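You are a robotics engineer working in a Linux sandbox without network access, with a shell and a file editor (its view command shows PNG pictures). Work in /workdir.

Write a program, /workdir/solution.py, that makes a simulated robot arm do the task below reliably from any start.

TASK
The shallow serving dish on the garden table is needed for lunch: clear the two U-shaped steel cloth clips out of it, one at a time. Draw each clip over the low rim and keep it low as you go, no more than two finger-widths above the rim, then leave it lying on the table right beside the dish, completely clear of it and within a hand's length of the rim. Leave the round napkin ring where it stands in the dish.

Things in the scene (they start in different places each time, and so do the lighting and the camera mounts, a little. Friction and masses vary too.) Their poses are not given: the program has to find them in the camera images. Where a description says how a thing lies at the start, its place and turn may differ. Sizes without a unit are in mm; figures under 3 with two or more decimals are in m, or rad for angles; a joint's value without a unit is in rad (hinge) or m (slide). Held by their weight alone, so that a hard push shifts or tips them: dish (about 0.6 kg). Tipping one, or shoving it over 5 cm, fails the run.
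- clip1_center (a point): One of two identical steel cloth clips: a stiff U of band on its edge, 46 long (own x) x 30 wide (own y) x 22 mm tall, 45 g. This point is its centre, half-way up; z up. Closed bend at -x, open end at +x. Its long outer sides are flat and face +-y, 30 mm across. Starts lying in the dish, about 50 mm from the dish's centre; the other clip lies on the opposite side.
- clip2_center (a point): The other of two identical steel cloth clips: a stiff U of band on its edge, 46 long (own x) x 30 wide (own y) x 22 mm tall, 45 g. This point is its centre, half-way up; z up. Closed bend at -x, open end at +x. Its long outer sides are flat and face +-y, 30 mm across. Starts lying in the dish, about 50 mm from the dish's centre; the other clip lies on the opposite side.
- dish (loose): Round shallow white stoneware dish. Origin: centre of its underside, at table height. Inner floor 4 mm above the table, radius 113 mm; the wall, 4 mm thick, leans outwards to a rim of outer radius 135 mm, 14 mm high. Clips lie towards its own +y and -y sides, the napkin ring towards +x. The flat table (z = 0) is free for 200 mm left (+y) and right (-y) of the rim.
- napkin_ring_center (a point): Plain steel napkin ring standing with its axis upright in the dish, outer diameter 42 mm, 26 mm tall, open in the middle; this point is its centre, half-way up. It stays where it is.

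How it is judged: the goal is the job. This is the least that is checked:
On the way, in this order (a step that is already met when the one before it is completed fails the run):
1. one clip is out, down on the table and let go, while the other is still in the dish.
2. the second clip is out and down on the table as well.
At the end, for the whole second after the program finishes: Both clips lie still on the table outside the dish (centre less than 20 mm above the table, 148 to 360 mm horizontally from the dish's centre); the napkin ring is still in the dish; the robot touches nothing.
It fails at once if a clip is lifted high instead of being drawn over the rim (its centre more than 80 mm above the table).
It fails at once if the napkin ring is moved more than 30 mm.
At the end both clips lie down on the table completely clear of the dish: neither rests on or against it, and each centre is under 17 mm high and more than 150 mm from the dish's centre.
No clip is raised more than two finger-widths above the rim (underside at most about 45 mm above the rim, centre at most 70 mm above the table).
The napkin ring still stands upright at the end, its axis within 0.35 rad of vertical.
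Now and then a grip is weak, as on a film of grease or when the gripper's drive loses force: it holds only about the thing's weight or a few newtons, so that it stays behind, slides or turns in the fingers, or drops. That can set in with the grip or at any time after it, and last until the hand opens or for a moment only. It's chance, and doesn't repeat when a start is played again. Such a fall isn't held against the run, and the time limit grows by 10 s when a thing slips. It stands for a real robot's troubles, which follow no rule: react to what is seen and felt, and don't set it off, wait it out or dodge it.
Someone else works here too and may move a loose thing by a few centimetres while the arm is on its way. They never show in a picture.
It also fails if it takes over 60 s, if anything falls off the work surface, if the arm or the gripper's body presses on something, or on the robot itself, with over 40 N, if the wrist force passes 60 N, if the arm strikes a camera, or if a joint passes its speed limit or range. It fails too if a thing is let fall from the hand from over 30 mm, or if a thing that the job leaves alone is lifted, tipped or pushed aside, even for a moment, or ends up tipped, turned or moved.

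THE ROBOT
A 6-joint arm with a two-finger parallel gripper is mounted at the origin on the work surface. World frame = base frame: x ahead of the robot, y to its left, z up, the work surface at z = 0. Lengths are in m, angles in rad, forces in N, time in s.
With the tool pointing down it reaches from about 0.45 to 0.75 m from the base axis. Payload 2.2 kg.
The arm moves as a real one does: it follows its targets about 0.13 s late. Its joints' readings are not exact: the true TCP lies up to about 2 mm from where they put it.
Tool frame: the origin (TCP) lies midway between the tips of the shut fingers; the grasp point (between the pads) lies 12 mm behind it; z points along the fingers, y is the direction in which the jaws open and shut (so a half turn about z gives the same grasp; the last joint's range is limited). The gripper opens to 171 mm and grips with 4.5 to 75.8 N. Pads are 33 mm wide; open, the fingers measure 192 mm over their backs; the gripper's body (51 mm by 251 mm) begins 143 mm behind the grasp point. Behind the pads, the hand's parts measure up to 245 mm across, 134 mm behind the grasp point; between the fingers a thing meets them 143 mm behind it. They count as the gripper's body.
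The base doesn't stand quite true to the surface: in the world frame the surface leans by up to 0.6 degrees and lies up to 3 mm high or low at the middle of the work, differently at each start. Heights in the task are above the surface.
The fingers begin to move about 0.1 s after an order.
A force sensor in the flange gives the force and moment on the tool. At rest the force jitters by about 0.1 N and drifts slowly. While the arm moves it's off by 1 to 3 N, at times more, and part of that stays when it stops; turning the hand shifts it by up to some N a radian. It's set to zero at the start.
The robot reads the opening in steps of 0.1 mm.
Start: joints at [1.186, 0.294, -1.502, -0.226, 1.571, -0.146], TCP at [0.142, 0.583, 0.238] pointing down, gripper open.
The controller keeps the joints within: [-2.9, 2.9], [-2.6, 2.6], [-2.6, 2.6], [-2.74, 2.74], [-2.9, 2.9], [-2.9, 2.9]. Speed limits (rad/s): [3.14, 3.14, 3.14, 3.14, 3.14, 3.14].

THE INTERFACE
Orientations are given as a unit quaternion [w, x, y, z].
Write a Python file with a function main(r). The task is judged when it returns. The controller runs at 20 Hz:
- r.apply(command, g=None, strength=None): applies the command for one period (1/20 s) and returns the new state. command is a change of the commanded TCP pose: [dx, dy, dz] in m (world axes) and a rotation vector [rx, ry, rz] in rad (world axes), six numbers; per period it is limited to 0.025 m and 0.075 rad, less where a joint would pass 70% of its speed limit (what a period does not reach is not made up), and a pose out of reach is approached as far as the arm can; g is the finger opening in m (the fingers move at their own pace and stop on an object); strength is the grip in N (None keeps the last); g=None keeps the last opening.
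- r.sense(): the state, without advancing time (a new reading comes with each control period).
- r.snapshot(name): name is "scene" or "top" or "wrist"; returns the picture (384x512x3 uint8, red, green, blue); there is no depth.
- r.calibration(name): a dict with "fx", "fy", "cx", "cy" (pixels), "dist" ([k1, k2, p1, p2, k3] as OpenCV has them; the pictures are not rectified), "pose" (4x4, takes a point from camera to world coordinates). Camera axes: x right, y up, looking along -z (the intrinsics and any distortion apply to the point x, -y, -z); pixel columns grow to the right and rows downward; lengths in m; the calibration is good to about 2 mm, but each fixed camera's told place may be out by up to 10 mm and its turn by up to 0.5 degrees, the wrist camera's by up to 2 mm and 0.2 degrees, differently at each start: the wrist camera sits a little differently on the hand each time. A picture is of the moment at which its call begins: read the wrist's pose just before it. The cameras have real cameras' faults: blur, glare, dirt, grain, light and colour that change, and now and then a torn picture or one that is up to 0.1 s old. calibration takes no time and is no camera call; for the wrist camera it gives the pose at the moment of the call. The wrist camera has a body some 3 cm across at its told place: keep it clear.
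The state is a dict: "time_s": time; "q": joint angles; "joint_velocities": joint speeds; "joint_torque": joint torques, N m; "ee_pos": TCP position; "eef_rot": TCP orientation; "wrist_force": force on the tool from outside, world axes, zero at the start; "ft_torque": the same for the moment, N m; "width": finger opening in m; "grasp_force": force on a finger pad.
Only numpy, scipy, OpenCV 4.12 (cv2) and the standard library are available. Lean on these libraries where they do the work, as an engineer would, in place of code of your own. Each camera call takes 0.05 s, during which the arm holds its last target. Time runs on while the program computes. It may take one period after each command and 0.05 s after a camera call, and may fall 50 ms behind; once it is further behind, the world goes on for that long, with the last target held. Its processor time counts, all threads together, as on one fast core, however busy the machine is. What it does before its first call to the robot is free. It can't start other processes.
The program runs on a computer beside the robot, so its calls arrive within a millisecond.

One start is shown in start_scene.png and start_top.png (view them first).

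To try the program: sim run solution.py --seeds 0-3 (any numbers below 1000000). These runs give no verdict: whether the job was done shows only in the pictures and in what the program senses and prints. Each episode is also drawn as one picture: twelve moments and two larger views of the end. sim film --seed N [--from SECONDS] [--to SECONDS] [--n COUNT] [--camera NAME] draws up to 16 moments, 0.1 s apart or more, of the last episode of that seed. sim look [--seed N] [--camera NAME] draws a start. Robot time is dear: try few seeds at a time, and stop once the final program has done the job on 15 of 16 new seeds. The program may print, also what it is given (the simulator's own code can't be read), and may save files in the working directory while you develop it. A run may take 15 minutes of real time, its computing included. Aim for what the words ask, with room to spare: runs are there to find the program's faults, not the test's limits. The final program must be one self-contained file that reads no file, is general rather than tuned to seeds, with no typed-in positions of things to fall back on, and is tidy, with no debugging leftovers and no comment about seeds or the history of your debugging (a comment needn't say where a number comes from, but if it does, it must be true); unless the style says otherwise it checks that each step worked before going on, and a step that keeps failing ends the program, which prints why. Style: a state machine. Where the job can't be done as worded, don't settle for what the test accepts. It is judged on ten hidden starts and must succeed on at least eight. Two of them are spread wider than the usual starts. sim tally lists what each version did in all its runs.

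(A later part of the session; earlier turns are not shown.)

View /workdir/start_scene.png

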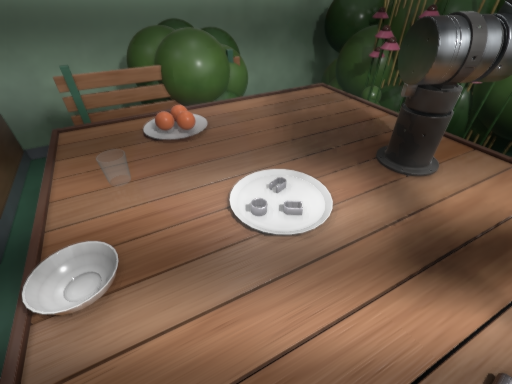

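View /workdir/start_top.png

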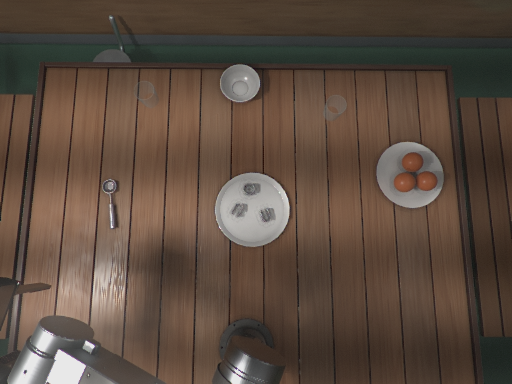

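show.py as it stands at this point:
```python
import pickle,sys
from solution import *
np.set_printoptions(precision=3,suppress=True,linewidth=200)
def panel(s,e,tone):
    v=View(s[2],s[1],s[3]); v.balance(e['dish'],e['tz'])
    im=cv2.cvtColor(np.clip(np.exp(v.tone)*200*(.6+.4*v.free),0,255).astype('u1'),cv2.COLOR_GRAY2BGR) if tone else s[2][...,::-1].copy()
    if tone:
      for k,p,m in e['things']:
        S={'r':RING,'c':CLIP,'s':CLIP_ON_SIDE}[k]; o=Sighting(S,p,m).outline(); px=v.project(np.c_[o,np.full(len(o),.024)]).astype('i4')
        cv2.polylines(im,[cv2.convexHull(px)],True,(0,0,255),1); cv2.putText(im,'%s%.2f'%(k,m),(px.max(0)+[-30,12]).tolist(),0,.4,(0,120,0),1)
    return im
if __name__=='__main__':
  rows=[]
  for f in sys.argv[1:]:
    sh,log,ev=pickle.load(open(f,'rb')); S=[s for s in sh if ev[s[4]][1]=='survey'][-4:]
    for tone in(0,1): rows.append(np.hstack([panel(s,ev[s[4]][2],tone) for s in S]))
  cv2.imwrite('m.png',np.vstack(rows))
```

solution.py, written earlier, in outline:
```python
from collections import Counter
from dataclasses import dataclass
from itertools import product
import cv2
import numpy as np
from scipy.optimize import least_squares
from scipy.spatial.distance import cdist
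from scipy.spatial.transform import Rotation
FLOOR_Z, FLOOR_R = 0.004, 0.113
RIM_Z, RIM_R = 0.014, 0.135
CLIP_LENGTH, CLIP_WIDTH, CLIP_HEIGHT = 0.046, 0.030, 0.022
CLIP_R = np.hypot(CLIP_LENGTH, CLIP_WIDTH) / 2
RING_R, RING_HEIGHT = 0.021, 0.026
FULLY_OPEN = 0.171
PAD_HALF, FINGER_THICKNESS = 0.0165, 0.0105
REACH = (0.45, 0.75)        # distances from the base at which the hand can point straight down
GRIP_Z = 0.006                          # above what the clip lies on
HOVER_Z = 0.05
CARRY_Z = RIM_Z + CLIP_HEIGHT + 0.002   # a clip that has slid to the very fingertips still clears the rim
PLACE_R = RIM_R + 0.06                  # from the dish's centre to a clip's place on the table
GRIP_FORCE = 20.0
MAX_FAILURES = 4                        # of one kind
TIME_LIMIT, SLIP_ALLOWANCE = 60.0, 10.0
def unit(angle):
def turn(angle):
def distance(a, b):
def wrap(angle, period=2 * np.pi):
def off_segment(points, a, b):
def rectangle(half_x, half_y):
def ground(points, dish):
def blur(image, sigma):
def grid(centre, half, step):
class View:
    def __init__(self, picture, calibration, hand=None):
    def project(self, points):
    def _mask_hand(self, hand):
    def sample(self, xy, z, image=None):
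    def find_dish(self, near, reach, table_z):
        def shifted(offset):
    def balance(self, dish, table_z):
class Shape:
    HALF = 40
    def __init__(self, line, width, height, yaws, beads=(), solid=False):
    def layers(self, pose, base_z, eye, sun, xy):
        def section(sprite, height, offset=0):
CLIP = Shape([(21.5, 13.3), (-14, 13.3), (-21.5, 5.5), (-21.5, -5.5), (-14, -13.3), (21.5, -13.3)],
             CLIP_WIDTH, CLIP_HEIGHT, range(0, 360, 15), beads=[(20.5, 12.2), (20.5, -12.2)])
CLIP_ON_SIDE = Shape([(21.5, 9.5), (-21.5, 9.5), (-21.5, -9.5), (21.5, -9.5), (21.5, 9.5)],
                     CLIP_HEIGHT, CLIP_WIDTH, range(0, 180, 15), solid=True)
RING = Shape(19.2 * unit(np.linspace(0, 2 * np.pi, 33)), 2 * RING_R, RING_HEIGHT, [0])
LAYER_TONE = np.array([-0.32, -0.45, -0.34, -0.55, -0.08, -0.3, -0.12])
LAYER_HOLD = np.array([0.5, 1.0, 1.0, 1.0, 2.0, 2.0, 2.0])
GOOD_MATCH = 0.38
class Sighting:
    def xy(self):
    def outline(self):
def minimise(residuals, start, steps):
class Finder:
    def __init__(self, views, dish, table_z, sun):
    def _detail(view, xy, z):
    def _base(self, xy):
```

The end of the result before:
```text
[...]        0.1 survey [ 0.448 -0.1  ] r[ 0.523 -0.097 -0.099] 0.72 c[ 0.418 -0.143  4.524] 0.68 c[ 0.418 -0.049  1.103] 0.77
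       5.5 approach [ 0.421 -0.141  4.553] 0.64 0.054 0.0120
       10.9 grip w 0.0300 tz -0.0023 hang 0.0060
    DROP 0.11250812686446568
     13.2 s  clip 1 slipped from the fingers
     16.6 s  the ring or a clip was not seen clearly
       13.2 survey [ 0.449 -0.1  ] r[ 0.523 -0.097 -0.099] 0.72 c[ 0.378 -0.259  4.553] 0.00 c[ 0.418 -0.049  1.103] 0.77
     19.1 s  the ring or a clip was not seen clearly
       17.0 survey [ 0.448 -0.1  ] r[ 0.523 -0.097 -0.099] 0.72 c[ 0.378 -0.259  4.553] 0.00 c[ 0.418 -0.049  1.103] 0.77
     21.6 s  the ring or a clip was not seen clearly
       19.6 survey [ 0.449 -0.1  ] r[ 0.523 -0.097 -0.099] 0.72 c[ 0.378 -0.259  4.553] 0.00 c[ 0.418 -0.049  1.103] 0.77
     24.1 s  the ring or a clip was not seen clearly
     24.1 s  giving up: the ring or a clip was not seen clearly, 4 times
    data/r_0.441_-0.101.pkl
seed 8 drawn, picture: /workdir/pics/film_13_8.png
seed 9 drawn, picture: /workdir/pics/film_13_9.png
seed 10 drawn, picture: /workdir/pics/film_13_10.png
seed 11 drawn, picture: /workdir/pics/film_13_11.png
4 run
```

```bash
cd /workdir; python3 - <<'E'
import cv2,numpy as np
cv2.imwrite('m2.png',np.vstack([np.hstack([cv2.imread(f'pics/film_13_{i}.png')[675:,:600] for i in p]) for p in((8,9),(10,11))]))
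E
python3 show.py data/r_0.464_0.024.pkl data/r_0.545_0.019.pkl data/r_0.441_-0.101.pkl
```

View /workdir/m2.png

View /workdir/m.png

```text
Traceback (most recent call last):
  File "/workdir/show.py", line 16, in <module>
    for tone in(0,1): rows.append(np.hstack([panel(s,ev[s[4]][2],tone) for s in S]))
                                             ~~~~~^^^^^^^^^^^^^^^^^^^^
  File "/workdir/show.py", line 5, in panel
    v=View(s[2],s[1],s[3]); v.balance(e['dish'],e['tz'])
                                      ~^^^^^^^^
TypeError: 'NoneType' object is not subscriptable
```

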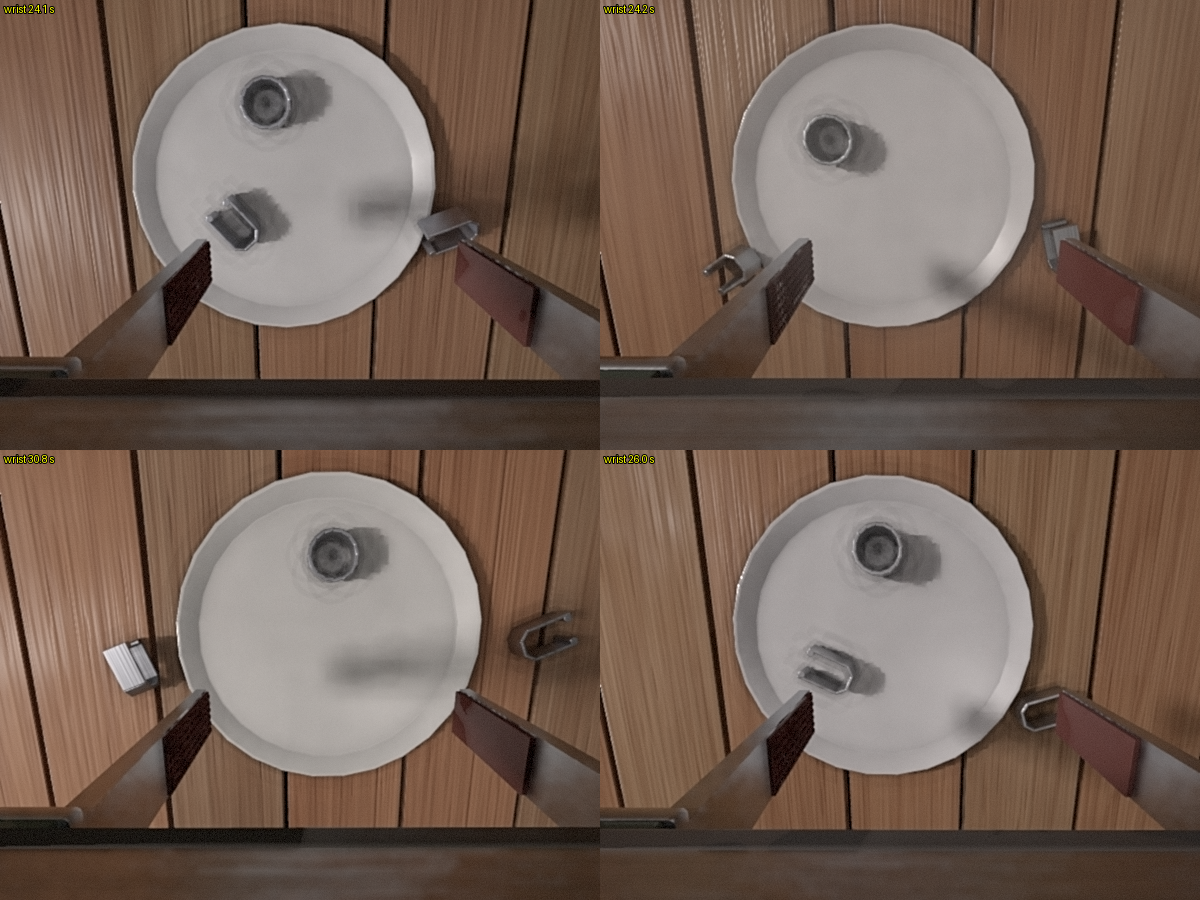

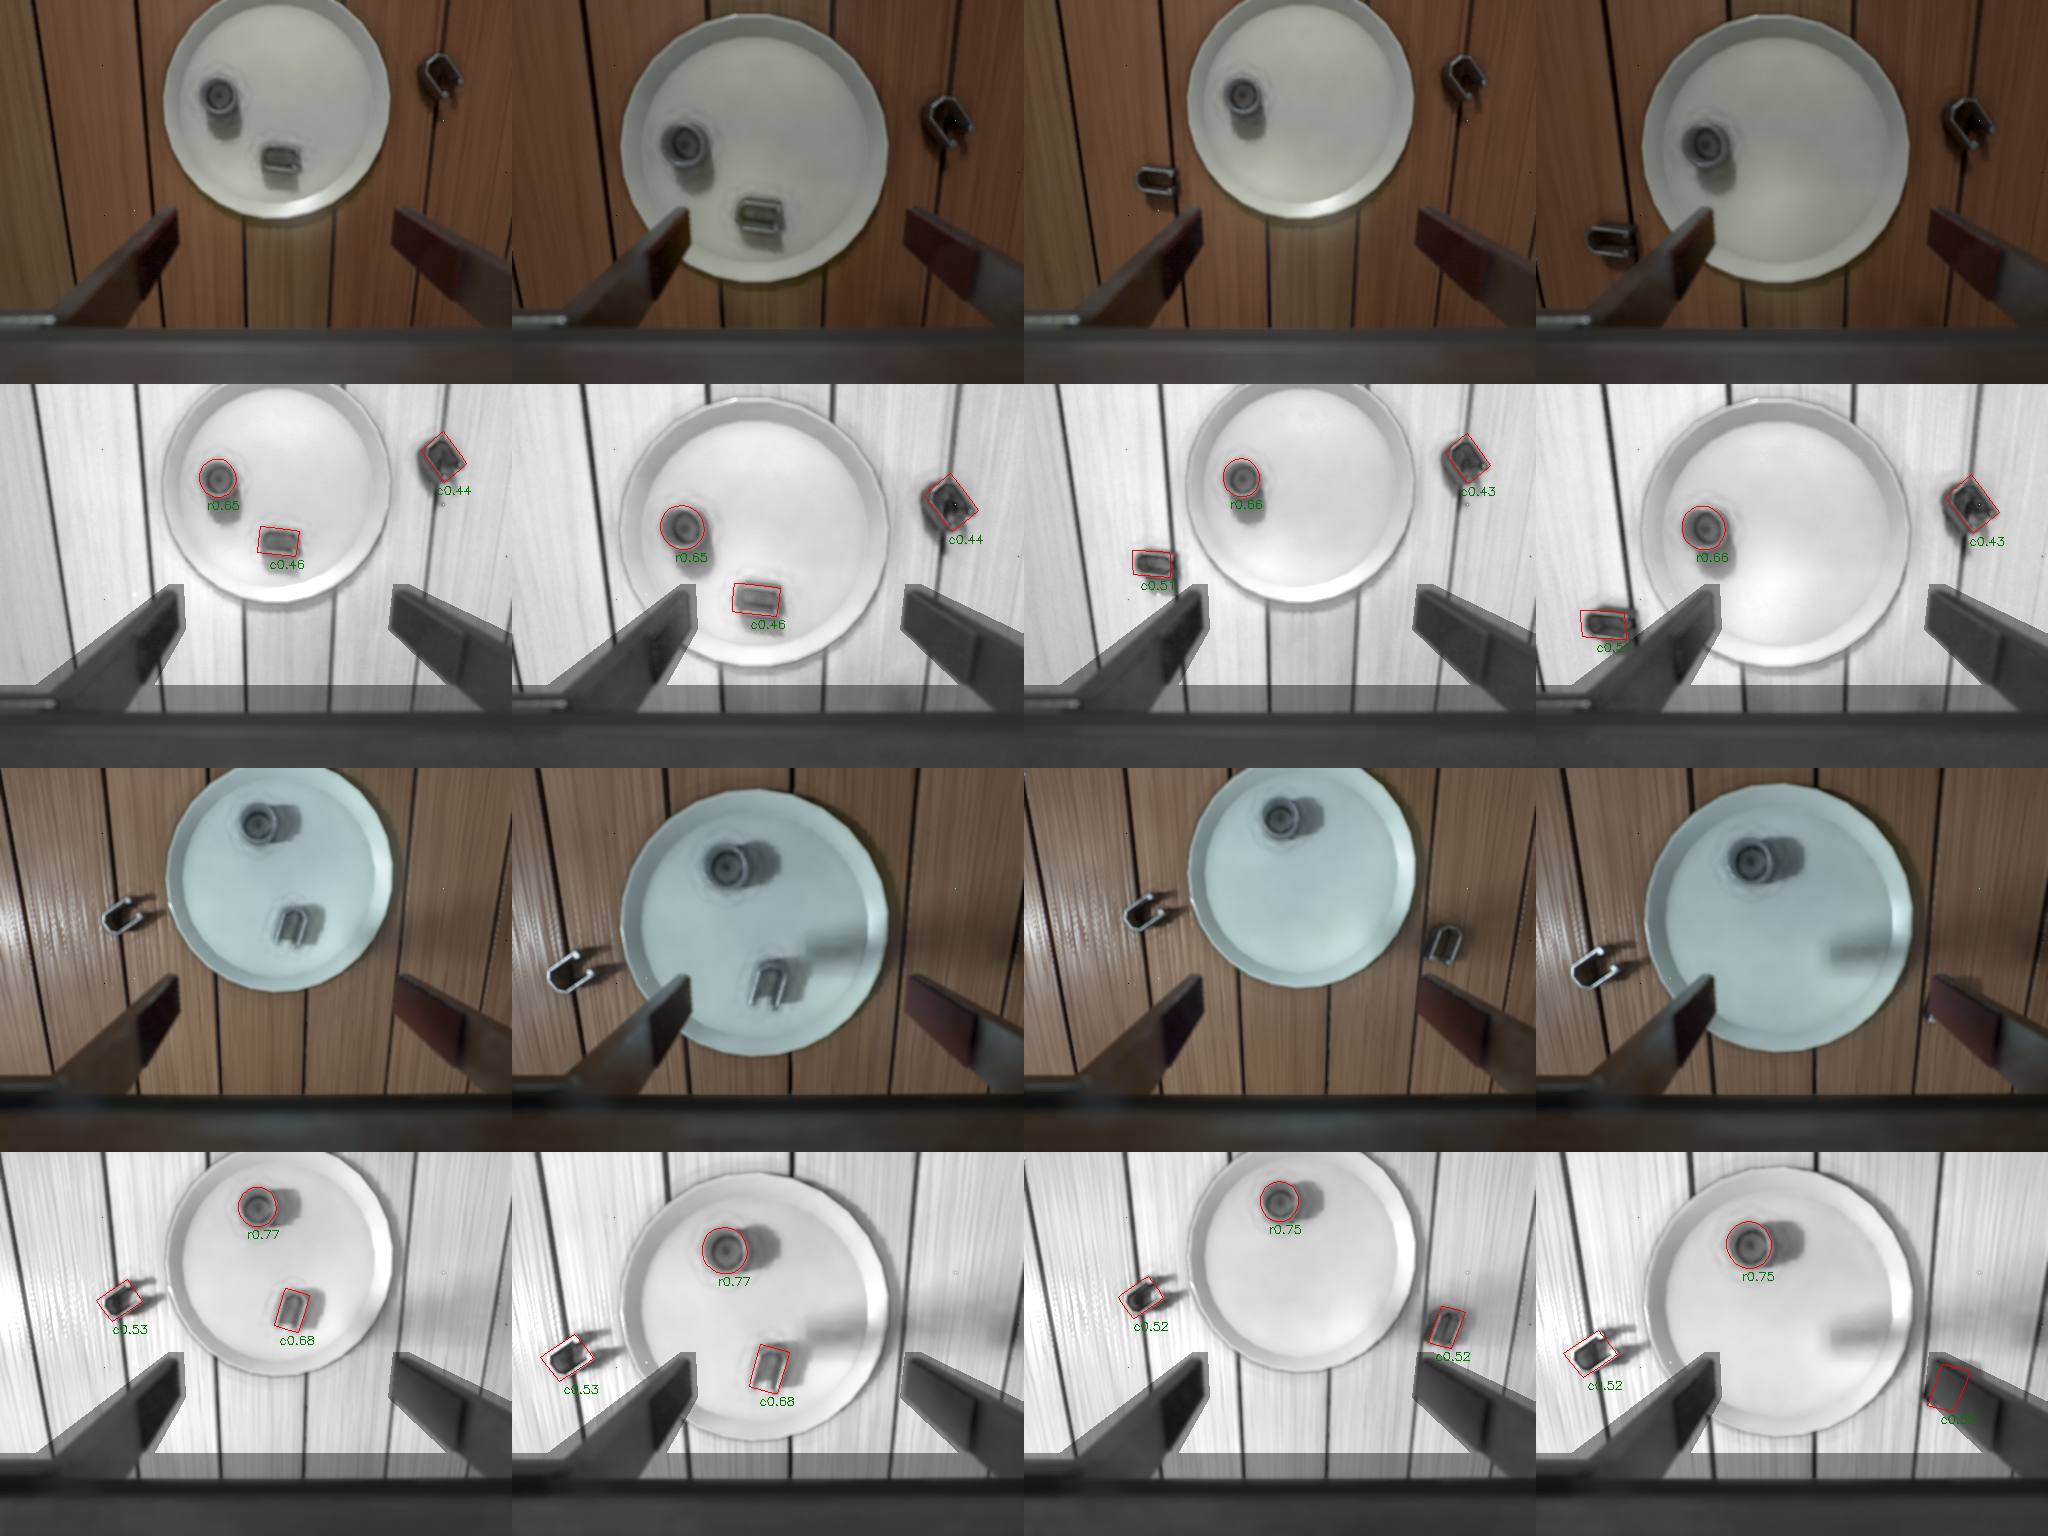

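```bash
cd /workdir; cat > t5.py <<'E'
import pickle
from solution import *
cases=[('0.452_0.151',(.497,-.049)),('0.452_0.151',(.375,.321)),('0.504_-0.024',(.463,.17)),('0.504_-0.024',(.427,-.196)),('0.464_0.024',(.41,-.12)),('0.600_0.023',(.538,.194)),('0.600_0.023',(.537,-.145)),('0.545_0.019',(.545,-.173)),('0.545_0.019',(.507,.206)),('0.441_-0.101',(.37,-.25))]
if __name__=='__main__':
  cols=[]
  for f,c in cases:
    sh,log,ev=pickle.load(open(f'data/r_{f}.pkl','rb')); d=[e[2] for e in ev if e[2]][-1]; col=[]
    for s in sh[-2:]:
        v=View(s[2],s[1],s[3]); v.balance(d['dish'],0); xy=grid(c,.06,.0006)
        im,seen=v.sample(xy,.02); col.append(np.clip(im[...,::-1]*1.6,0,255))
        wide,sn=v.sample(grid(d['dish'],.22,.005),0); rad=distance(grid(d['dish'],.22,.005),d['dish'])
        china=np.percentile(wide[sn&(rad<.125)],65,axis=0); wood=np.median(wide[sn&(rad>.155)],axis=0)/china
        R,G,B=cv2.split((im/china).astype('f4')); k=wood[2]/wood[0]
        lin=(B-k*R)/(1-k); rat=lin/(R+.08)
        for m in (np.exp(v.sample(xy,.02,v.tone)[0])*200,60+lin*300,60+rat*190): col.append(np.dstack([np.clip(m,0,255)]*3))
    cols.append(np.vstack(col))
  cv2.imwrite('m.png',np.hstack(cols).astype('u1'))
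E
python3 t5.py
```

View /workdir/m.png

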